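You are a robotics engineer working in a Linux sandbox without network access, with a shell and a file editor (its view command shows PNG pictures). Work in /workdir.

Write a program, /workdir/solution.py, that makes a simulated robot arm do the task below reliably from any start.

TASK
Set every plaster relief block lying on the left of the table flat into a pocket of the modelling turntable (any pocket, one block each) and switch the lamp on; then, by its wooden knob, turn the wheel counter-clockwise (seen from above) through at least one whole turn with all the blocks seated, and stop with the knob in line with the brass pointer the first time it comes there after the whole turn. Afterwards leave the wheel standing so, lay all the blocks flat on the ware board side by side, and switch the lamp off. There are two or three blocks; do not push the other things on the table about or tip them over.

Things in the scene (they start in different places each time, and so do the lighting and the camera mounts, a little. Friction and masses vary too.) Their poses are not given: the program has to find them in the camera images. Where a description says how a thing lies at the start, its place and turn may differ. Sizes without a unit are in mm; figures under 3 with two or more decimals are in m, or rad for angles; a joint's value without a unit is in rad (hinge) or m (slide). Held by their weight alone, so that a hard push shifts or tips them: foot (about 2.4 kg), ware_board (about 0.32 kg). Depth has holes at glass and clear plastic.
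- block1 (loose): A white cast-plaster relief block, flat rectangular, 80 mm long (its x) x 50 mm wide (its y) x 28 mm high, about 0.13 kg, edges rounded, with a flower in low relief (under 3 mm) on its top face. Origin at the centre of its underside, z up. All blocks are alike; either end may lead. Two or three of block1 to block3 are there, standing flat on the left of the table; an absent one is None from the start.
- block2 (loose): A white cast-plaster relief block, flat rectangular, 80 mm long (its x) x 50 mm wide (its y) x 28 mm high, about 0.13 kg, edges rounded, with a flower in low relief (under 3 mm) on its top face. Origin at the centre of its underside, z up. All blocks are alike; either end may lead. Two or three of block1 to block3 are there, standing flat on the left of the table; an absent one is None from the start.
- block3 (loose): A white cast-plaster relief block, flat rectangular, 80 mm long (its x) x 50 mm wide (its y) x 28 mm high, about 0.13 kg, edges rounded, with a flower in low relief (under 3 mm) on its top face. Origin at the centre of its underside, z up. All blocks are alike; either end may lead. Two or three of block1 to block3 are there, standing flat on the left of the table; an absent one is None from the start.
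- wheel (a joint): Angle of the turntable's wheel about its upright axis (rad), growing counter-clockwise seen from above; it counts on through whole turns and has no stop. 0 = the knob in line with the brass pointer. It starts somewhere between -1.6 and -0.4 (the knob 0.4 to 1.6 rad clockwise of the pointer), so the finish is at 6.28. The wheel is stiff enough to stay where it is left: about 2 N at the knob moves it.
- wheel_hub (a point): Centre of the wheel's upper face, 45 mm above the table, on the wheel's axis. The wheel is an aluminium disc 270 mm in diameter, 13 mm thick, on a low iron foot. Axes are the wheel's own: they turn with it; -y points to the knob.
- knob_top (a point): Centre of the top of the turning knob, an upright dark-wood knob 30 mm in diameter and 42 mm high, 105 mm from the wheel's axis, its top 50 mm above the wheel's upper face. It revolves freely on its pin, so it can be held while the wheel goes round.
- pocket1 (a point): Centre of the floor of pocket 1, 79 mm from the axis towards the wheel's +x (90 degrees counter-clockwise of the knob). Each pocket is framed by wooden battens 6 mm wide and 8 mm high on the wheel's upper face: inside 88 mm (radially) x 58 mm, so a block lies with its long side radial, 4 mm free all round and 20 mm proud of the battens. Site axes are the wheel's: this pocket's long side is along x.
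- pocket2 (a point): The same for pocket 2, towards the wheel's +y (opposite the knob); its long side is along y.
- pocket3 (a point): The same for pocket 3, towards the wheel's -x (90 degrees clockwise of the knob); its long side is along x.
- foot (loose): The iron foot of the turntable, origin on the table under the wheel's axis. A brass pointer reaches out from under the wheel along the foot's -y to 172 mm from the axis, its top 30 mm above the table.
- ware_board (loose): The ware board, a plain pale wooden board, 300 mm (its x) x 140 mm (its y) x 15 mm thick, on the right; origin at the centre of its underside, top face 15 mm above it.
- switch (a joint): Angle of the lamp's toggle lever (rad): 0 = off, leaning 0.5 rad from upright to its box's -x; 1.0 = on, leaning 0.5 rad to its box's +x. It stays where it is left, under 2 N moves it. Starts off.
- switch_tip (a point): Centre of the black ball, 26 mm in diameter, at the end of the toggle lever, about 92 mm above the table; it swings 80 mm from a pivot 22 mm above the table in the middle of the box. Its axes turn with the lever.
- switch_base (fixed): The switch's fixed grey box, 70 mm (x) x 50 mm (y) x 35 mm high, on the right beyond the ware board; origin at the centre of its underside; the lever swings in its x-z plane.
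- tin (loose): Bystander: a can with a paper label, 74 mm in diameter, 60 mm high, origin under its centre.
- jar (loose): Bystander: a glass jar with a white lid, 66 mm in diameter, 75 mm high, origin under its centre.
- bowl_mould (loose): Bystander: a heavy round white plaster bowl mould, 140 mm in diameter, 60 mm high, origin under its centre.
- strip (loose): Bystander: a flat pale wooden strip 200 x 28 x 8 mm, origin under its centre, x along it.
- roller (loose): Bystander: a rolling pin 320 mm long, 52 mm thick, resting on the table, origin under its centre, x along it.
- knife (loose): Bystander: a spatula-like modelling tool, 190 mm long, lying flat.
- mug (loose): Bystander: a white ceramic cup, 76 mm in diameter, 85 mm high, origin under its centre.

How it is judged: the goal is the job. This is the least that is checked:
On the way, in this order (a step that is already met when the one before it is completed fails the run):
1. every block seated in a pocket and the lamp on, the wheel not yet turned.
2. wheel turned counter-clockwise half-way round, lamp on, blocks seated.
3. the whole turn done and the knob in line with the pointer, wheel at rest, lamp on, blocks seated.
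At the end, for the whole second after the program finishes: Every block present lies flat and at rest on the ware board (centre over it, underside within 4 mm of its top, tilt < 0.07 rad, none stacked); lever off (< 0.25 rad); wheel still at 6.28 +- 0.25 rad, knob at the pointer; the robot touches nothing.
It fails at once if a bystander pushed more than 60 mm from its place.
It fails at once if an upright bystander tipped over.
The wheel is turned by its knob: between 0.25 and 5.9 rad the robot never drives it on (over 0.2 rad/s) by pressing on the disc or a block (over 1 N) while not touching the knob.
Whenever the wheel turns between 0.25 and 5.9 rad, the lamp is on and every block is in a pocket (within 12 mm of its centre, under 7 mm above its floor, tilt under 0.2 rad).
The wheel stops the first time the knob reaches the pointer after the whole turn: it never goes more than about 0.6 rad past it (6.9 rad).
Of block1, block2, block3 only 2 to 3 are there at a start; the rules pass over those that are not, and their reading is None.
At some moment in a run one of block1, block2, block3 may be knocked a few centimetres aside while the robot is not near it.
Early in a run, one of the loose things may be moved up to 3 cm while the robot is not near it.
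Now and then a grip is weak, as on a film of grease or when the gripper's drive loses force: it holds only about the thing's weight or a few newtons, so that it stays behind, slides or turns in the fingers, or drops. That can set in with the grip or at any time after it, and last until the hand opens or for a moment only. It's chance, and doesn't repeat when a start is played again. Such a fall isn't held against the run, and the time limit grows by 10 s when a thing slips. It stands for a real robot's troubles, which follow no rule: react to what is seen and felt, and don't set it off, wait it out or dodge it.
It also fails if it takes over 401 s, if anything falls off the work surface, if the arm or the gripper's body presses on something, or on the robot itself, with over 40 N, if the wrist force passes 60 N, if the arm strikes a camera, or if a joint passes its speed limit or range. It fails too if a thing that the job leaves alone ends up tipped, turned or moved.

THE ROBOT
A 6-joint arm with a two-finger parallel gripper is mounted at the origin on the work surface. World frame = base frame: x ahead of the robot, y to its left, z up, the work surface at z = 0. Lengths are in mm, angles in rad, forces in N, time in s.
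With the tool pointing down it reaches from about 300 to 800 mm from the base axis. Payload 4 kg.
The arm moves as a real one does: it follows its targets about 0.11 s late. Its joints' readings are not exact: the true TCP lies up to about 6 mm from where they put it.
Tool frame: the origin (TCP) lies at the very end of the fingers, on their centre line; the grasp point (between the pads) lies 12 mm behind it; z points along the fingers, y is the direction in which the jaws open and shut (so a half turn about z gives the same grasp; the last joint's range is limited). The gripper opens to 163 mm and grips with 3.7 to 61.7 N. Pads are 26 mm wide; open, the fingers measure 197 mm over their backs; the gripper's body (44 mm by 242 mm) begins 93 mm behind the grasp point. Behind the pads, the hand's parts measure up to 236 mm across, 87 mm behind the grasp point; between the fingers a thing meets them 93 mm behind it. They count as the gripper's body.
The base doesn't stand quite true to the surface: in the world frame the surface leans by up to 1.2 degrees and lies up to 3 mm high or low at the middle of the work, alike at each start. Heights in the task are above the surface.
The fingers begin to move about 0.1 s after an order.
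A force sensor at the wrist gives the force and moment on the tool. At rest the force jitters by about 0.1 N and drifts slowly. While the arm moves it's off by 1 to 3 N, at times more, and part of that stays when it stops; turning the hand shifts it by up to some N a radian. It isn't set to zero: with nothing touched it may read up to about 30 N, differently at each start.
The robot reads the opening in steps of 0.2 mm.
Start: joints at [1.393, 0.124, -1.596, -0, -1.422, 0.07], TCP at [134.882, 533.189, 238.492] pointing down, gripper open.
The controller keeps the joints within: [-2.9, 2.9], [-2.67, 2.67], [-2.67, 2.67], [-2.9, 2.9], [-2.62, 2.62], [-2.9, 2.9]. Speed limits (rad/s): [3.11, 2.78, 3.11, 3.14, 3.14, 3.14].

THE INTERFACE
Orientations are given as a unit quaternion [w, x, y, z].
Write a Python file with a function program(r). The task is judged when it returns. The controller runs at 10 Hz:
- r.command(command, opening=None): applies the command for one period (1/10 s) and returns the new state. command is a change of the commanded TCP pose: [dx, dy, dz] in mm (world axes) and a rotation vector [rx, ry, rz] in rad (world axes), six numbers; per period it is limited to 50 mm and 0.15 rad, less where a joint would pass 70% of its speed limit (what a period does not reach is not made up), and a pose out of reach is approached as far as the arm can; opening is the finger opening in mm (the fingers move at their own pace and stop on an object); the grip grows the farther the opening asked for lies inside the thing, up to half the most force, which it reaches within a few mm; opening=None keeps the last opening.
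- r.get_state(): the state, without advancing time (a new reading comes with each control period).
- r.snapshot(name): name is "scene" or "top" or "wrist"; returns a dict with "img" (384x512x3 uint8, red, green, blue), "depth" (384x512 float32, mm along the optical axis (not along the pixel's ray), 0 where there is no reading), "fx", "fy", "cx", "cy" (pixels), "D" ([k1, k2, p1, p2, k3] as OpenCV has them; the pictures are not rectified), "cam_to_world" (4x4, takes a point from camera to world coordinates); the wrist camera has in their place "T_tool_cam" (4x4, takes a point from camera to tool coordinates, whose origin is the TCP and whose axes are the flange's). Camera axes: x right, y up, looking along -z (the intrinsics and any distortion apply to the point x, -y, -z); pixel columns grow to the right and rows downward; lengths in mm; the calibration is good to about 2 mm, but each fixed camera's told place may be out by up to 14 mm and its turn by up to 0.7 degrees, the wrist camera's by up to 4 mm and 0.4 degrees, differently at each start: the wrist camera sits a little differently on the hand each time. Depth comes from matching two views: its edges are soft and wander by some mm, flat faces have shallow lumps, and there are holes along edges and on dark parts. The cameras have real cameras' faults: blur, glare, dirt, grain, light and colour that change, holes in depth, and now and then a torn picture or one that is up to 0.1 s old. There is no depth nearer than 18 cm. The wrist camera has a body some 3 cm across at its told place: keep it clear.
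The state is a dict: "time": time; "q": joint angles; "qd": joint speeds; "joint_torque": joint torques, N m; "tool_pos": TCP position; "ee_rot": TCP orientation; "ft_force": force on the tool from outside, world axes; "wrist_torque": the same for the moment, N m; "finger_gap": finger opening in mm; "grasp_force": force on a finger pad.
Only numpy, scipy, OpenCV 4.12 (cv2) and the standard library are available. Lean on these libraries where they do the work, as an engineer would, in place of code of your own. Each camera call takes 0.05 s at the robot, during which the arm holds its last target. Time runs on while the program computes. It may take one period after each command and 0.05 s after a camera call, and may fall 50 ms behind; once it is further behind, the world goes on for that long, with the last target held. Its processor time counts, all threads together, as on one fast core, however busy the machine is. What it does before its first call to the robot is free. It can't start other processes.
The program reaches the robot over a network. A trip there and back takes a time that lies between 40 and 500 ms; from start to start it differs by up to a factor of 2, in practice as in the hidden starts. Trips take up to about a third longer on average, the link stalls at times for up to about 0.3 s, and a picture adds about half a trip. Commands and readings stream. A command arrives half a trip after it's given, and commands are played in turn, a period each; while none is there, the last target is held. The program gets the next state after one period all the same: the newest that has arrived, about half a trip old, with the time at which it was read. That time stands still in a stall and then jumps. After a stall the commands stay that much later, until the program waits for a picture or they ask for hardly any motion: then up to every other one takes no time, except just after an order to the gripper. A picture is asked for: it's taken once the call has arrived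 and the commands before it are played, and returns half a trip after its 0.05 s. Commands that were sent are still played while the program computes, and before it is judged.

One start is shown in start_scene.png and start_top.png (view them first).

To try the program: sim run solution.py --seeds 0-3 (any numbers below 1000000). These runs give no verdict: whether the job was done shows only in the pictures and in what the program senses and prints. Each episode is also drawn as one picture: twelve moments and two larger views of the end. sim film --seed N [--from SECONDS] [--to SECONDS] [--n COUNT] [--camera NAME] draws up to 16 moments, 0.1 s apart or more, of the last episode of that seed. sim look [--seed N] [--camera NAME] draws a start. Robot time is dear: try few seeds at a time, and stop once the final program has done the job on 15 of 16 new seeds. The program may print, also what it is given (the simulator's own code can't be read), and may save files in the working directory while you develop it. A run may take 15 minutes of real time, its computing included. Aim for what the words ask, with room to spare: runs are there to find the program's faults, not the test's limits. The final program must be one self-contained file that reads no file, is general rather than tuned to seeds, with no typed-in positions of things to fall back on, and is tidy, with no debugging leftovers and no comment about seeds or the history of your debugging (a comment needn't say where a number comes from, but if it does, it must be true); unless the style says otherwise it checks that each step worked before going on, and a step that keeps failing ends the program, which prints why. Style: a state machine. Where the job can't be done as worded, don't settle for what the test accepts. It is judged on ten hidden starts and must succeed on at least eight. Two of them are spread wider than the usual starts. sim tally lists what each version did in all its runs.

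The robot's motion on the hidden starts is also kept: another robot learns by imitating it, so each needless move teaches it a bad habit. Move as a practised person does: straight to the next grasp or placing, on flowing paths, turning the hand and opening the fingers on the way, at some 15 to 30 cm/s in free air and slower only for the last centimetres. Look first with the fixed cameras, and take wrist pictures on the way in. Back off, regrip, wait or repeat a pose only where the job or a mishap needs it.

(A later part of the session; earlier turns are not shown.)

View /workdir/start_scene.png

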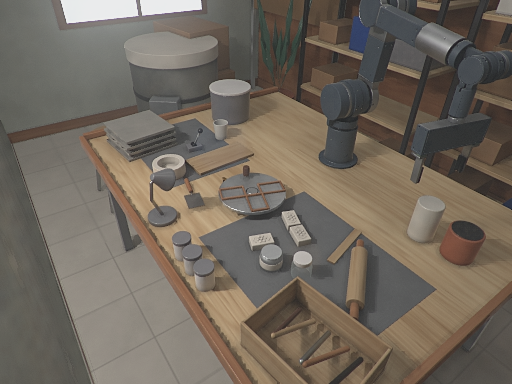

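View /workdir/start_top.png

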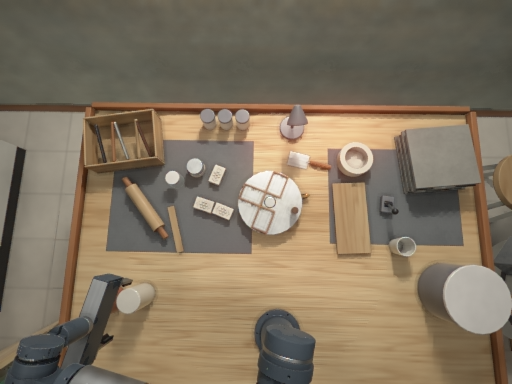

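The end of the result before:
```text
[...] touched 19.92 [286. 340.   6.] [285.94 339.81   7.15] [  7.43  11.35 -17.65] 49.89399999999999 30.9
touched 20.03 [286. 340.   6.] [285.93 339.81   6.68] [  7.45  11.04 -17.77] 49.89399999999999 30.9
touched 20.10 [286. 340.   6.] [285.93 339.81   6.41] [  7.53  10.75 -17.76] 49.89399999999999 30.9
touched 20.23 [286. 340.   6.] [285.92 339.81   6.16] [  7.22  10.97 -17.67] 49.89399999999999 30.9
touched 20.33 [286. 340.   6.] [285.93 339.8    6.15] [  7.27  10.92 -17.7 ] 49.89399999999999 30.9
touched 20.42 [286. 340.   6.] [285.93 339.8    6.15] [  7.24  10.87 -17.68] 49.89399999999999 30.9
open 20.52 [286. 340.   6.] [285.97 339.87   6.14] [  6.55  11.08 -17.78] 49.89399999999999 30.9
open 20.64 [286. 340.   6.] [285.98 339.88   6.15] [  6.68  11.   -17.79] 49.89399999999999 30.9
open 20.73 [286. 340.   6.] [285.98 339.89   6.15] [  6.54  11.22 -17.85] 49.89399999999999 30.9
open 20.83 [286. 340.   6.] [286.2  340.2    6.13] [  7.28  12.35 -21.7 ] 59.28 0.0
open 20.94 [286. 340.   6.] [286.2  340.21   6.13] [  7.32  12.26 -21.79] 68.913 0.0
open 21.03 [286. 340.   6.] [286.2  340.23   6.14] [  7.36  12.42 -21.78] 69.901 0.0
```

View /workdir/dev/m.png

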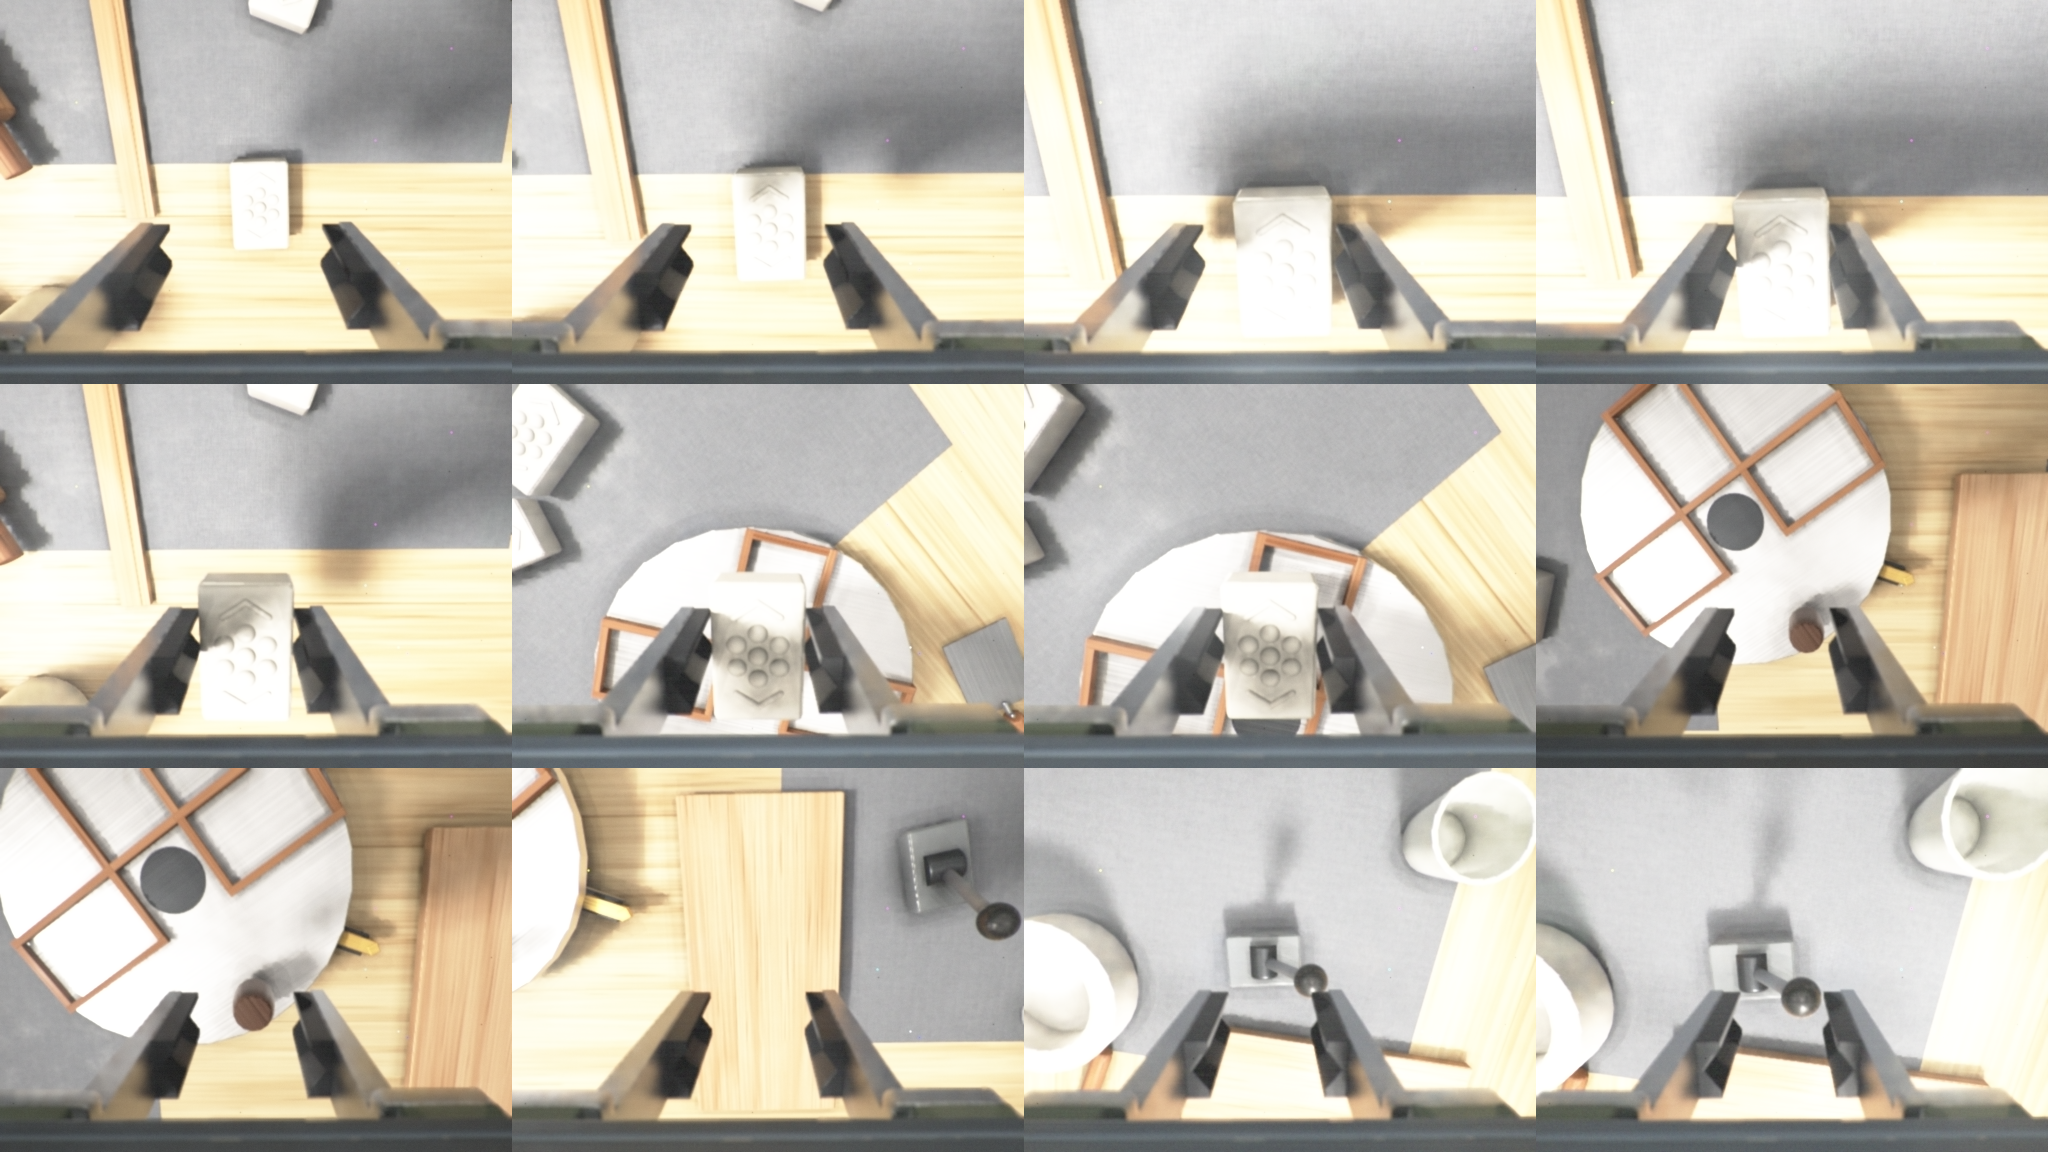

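```bash
cd /workdir; cat > dev/v4.py <<'E'
import pickle,numpy as np,cv2
from scipy.spatial.transform import Rotation as R
np.set_printoptions(precision=2,suppress=True,linewidth=200)
log,pics=pickle.load(open('data/ex.pkl','rb'))
w=[]
for s in pics[1:13]:
    st=s['state'];q=st['ee_rot'];T=np.eye(4);T[:3,:3]=R.from_quat([*q[1:],q[0]]).as_matrix();T[:3,3]=st['tool_pos'];T=T@s['T_tool_cam']
    v,u=np.mgrid[:384,:512]; d=s['depth']
    n=cv2.undistortPoints(np.stack([u,v],-1).reshape(-1,1,2).astype(np.float32),np.array([[s['fx'],0,s['cx']],[0,s['fy'],s['cy']],[0,0,1]]),s['D']).reshape(384,512,2)
    P=np.stack([n[...,0]*d,-n[...,1]*d,-d],-1)@T[:3,:3].T+T[:3,3]
    Q=P[d>0];A=np.c_[Q[:,:2]-st['tool_pos'][:2],np.ones(len(Q))];c=np.array([0,0,0.])
    for t in(10,6,4,3,2,2):
        m=abs(Q[:,2]-A@c)<t;c=np.linalg.lstsq(A[m],Q[m,2],rcond=None)[0]
    print(st['time'],st['tool_pos'],st['qd'],np.degrees(c[:2]),c[2].round(1),(Q[m,2]-A[m]@c).std().round(2))
    im=cv2.applyColorMap(np.clip((P[...,2]+10)*2.2,0,255).astype(np.uint8),cv2.COLORMAP_TURBO);im[d==0]=0
    e=cv2.Canny(s['img'],60,140);im[e>0]=255
    w.append(im)
cv2.imwrite('dev/m.png',np.vstack([np.hstack(w[i:i+4]) for i in range(0,12,4)]))
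cv2.imwrite('dev/m2.png',np.hstack([cv2.resize(pics[i]['img'][170:384,100:420,::-1],None,fx=3,fy=3,interpolation=2) for i in (6,11)]))
E
python3 dev/v4.py
```

View /workdir/dev/m.png

View /workdir/dev/m2.png

View /workdir/pics/film_9_0.png

```text
2.7917 [285.93 340.5  140.74] [-0.  0.  0. -0.  0.  0.] [ 0.   -0.83] -6.3 0.74
3.675 [284.95 339.1   78.9 ] [ 0.   -0.01  0.   -0.    0.    0.  ] [ 0.08 -0.74] -5.8 0.7
4.625 [286.6  340.85  17.14] [-0.   -0.01  0.   -0.    0.    0.  ] [ 0.26 -0.53] -4.4 0.65
6.1 [286.44 340.4   16.91] [-0. -0.  0.  0.  0. -0.] [ 0.04 -0.83] -6.3 0.66
7.4 [285.89 339.53 129.94] [-0. -0. -0. -0.  0.  0.] [-0.01 -0.87] -6.3 0.74
10.725 [609.89 134.83 130.24] [ 0.    0.    0.    0.01  0.   -0.  ] [-0.68 -0.63] -3.0 0.76
11.525 [608.17 134.66  87.49] [-0.   -0.02  0.   -0.    0.   -0.  ] [-0.52 -0.56] -2.0 0.71
25.5667 [499.82  30.21 170.26] [-0. -0.  0.  0.  0. -0.] [-0.4  -0.34] -2.0 0.76
26.3333 [474.09  16.12 130.53] [-0.01 -0.01 -0.04 -0.    0.01 -0.  ] [-0.63 -0.35] -5.1 0.73
28.4167 [ 449.73 -199.75  150.01] [ 0.    0.    0.   -0.   -0.   -0.01] [-0.36 -0.12] 0.3 0.75
30.7833 [ 520.02 -359.79  169.74] [ 0.   -0.   -0.    0.   -0.    0.01] [ 0.09 -0.16] 2.1 0.76
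31.55 [ 503.51 -361.2   129.13] [ 0.    0.    0.02  0.    0.   -0.  ] [ 0.21 -0.23] 2.2 0.73
```

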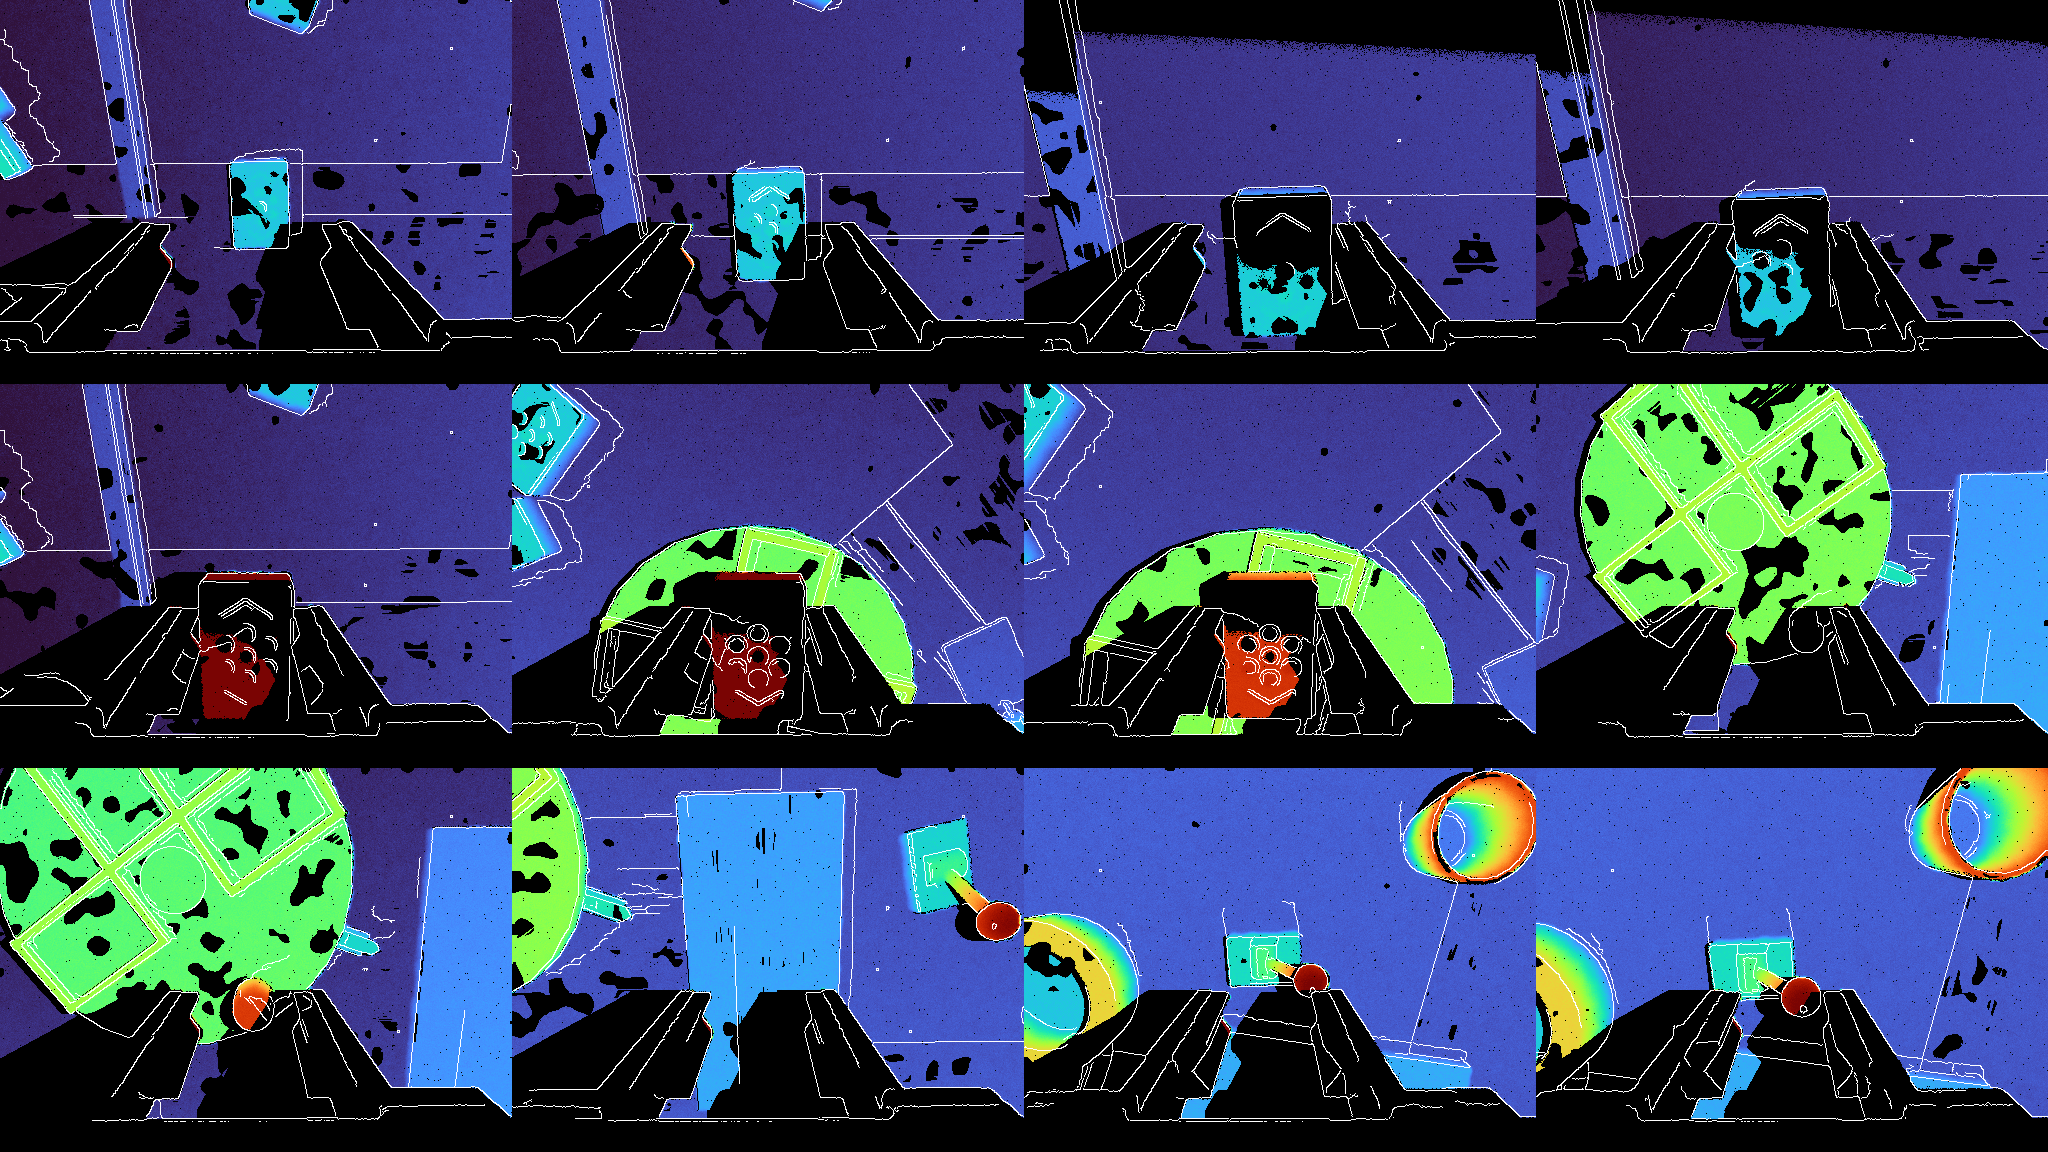

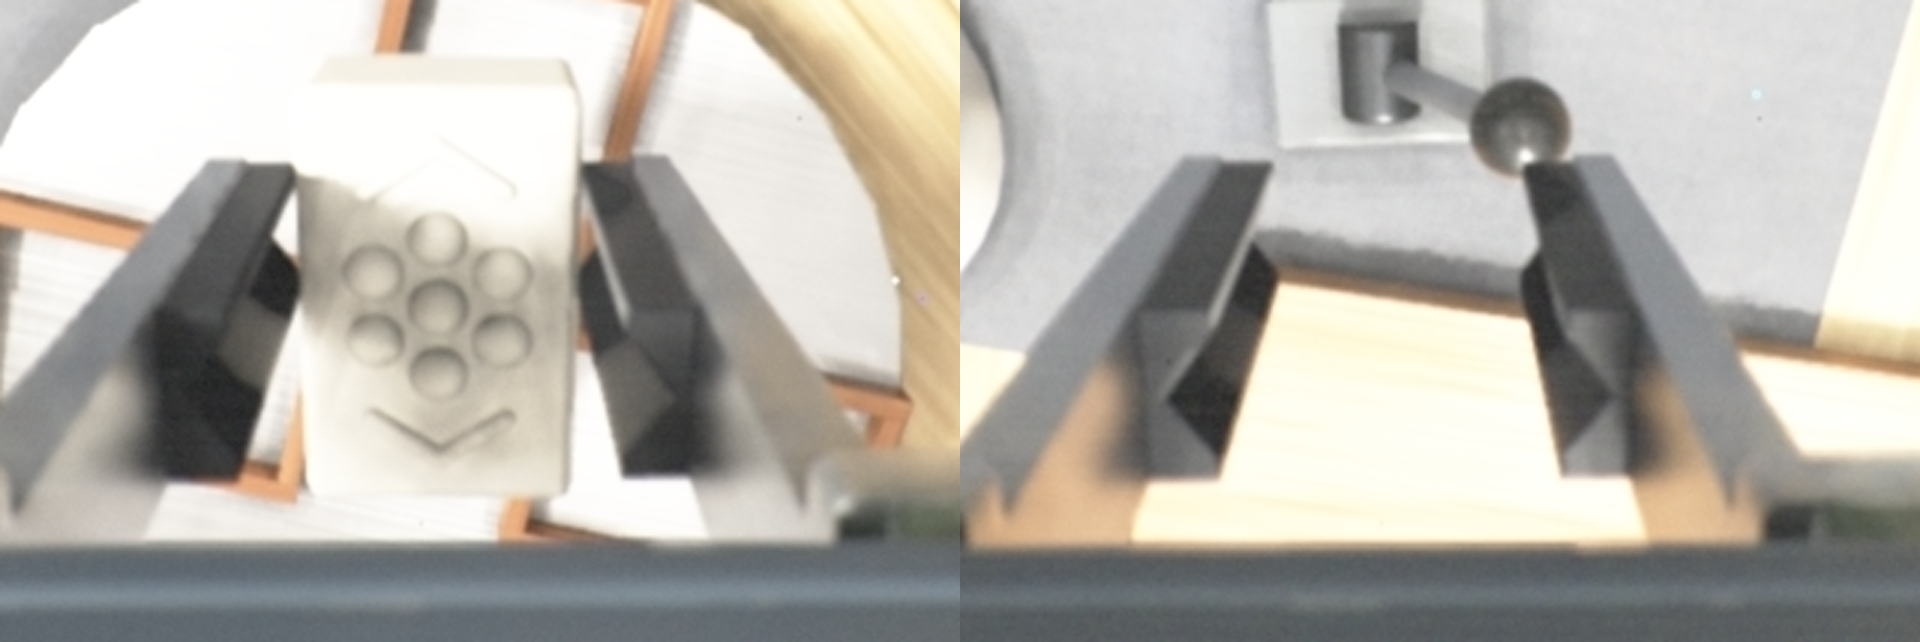

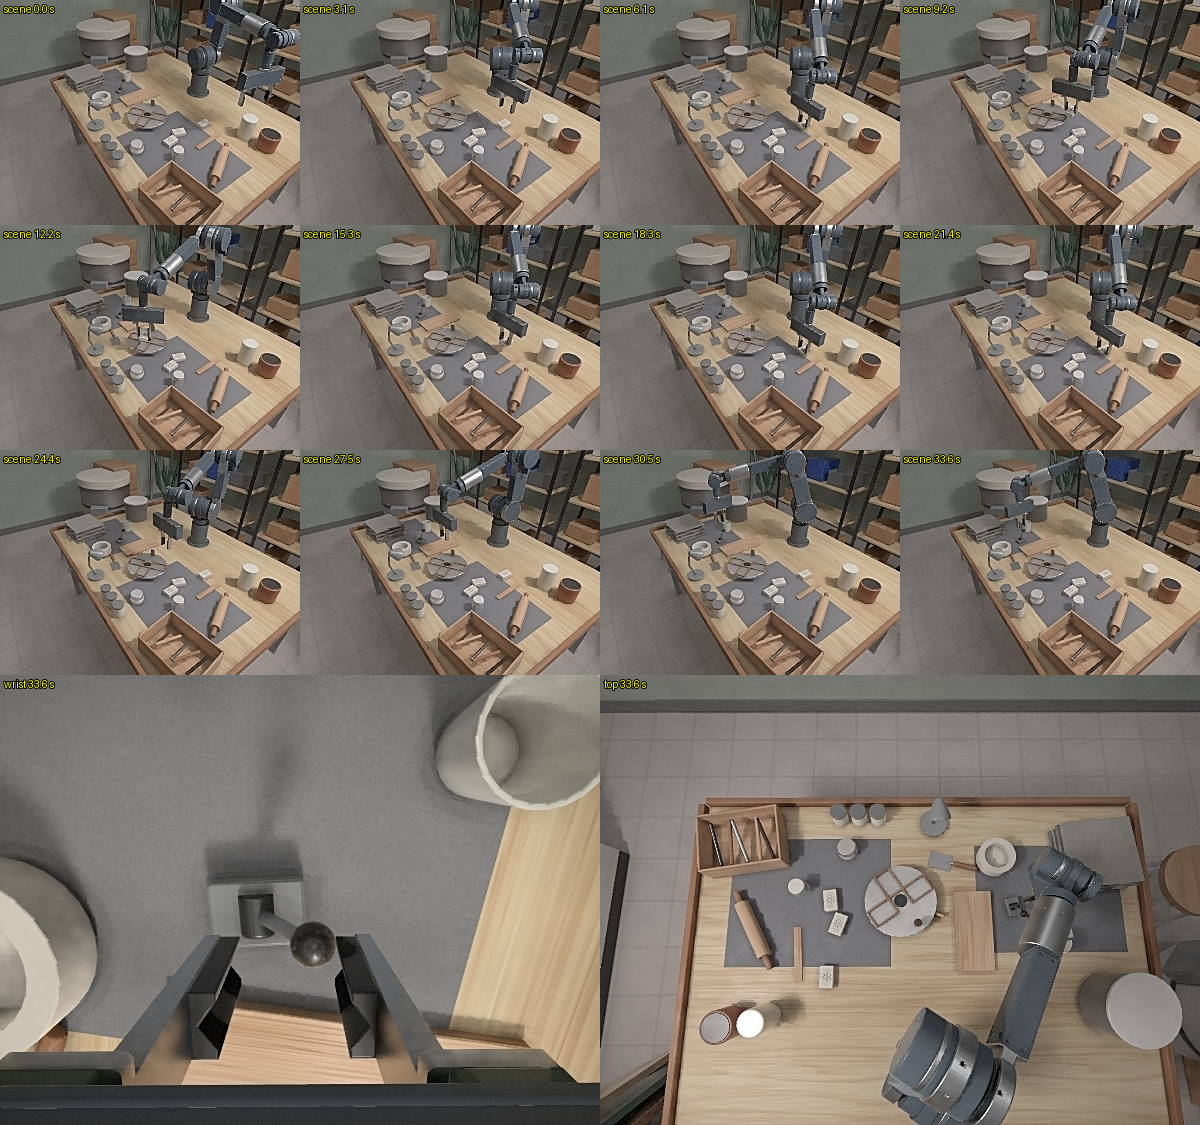

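```bash
cd /workdir; for i in 2 6 8 11; do sim look --seed $i --camera wrist; done; cat > dev/v5.py <<'E'
import pickle,glob,numpy as np,cv2
ims=[]
for f in sorted(glob.glob('data/g*.pkl'))[:2]:
    s=pickle.load(open(f,'rb'))['wrist'];ims.append(s['img'][...,::-1].copy())
ims+=[cv2.imread(f) for f in sorted(glob.glob('pics/look_*.png'),key=lambda f:int(f[10:-4]))[-4:]]
T=s['T_tool_cam'];K=np.array([[s['fx'],0,s['cx']],[0,s['fy'],s['cy']],[0,0,1]])
def pr(P):
    c=(np.array(P,float)-T[:3,3])@T[:3,:3]*[1,-1,-1]
    return cv2.projectPoints(c,np.zeros(3),np.zeros(3),K,s['D'])[0].reshape(-1,2)
out=[]
for im in ims:
    im=cv2.resize(im,None,fx=2,fy=2,interpolation=2)
    for g in(1,-1):
        for p in pr([[13,g*81.6,0],[13,g*98.6,0],[-13,g*81.6,0],[13,g*81.6,-40],[13,g*98.6,-40],[-13,g*81.6,-40]]): cv2.circle(im,tuple(int(x) for x in (p+.5)*2),2,(0,0,255),-1)
    out.append(im[250:])
cv2.imwrite('dev/m.png',np.vstack([np.hstack(out[i:i+2]) for i in range(0,6,2)]))
E
python3 dev/v5.py
```

View /workdir/dev/m.png

```text
picture: /workdir/pics/look_13.png
picture: /workdir/pics/look_14.png
picture: /workdir/pics/look_15.png
picture: /workdir/pics/look_16.png
```

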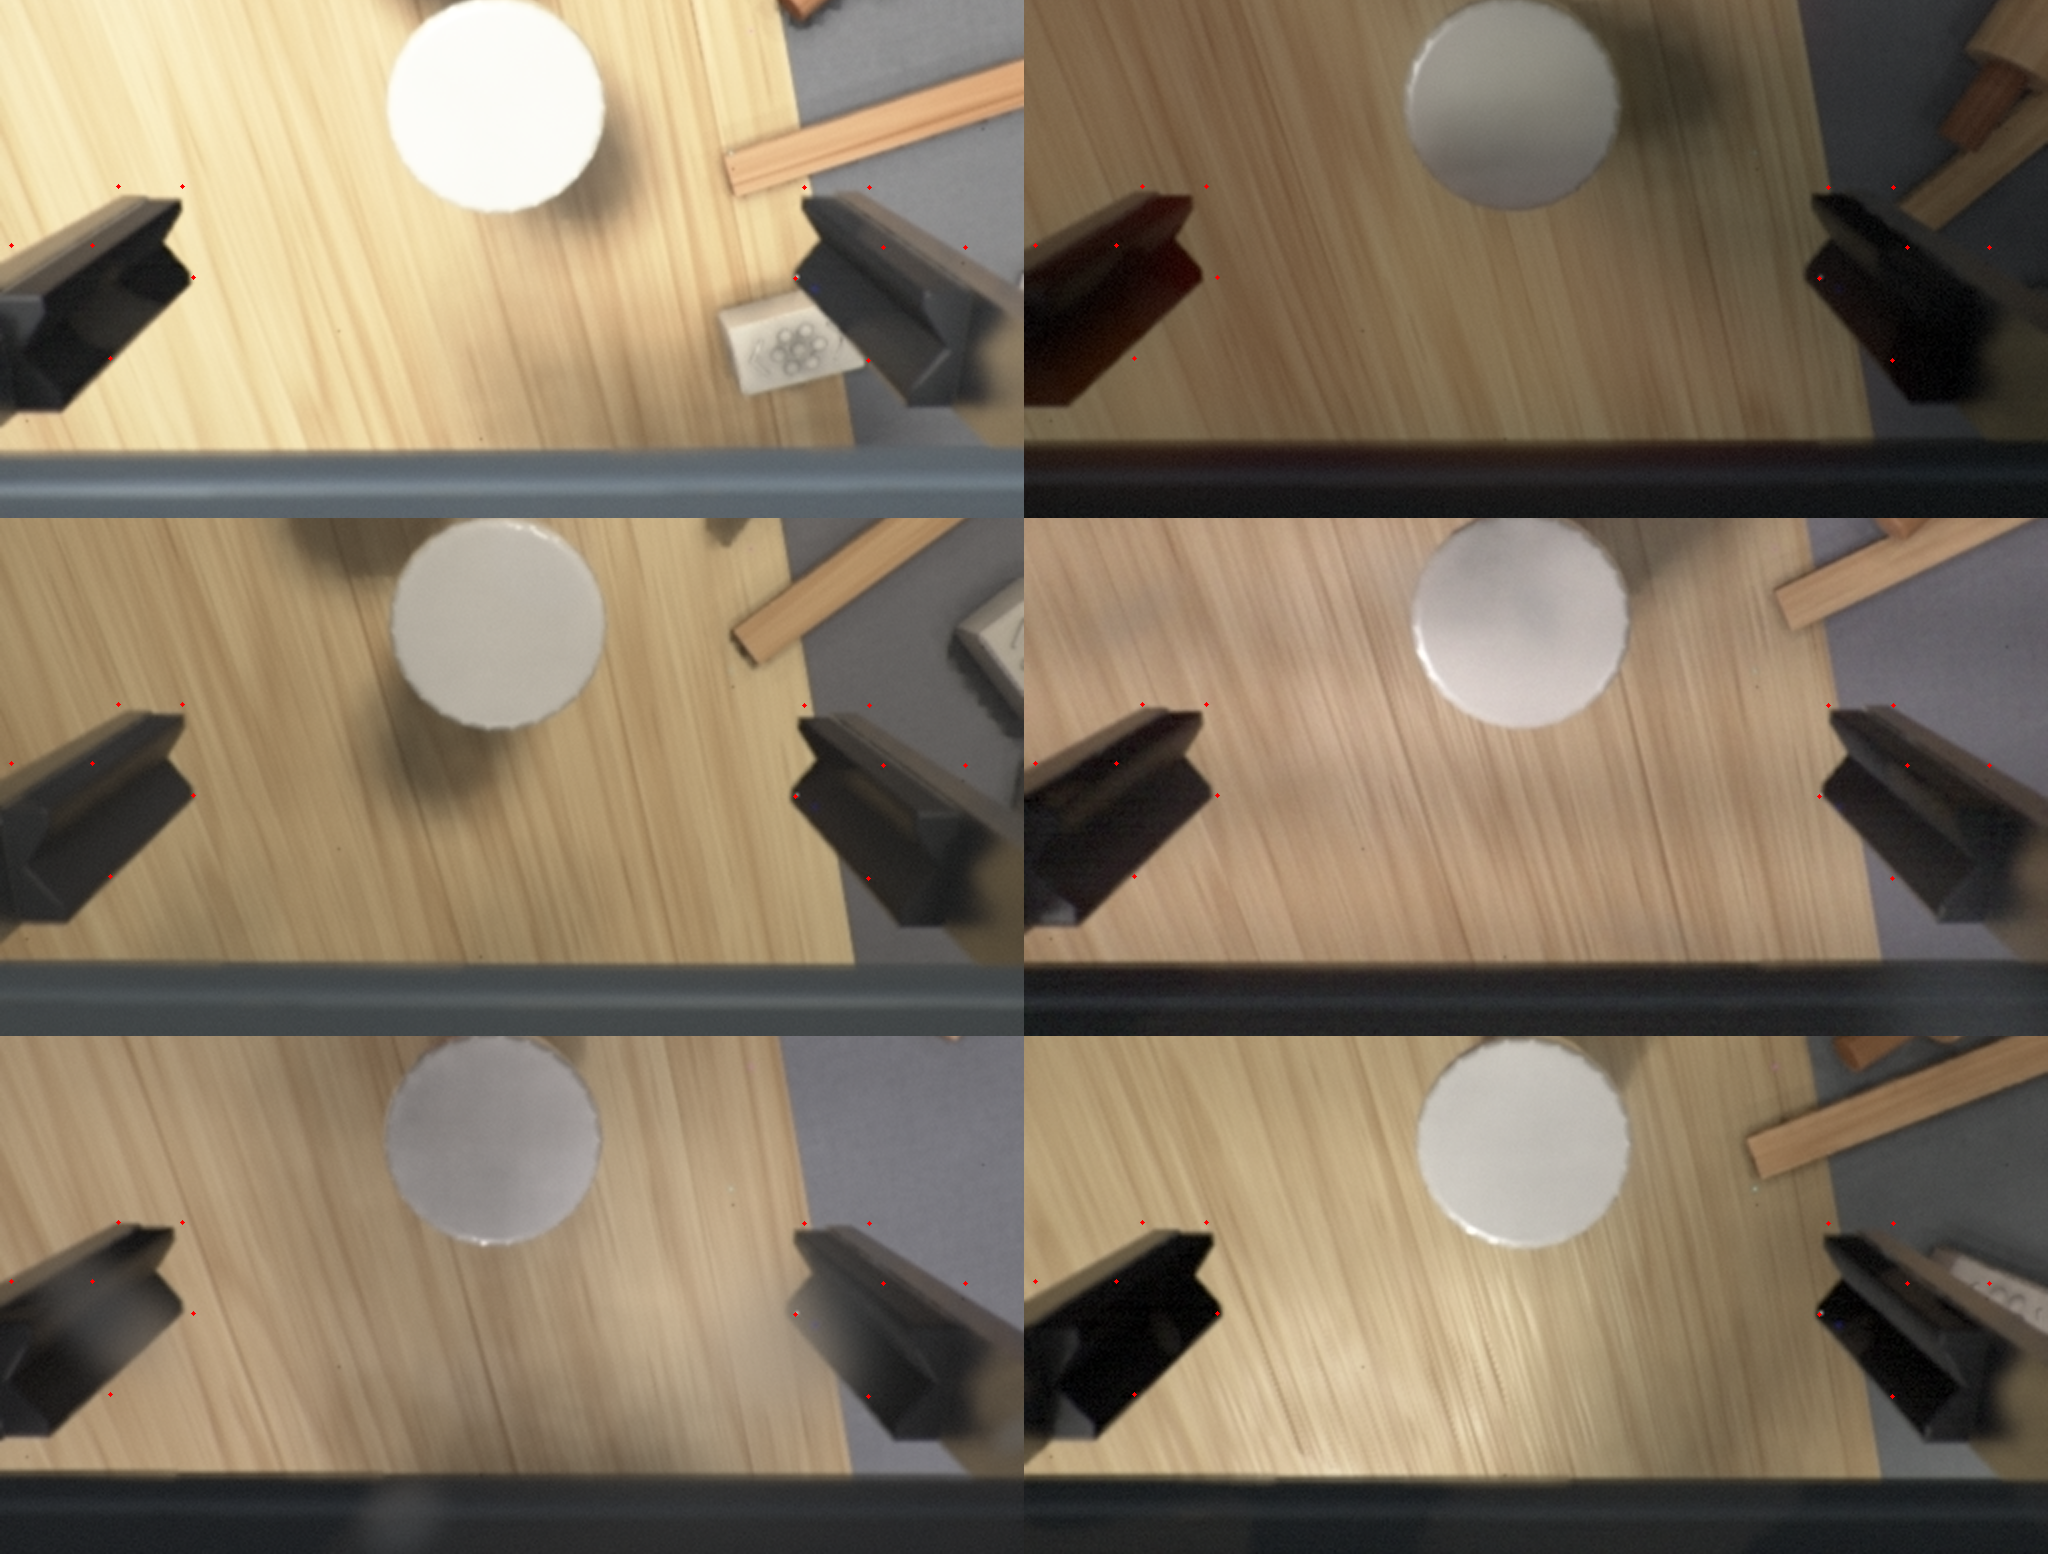

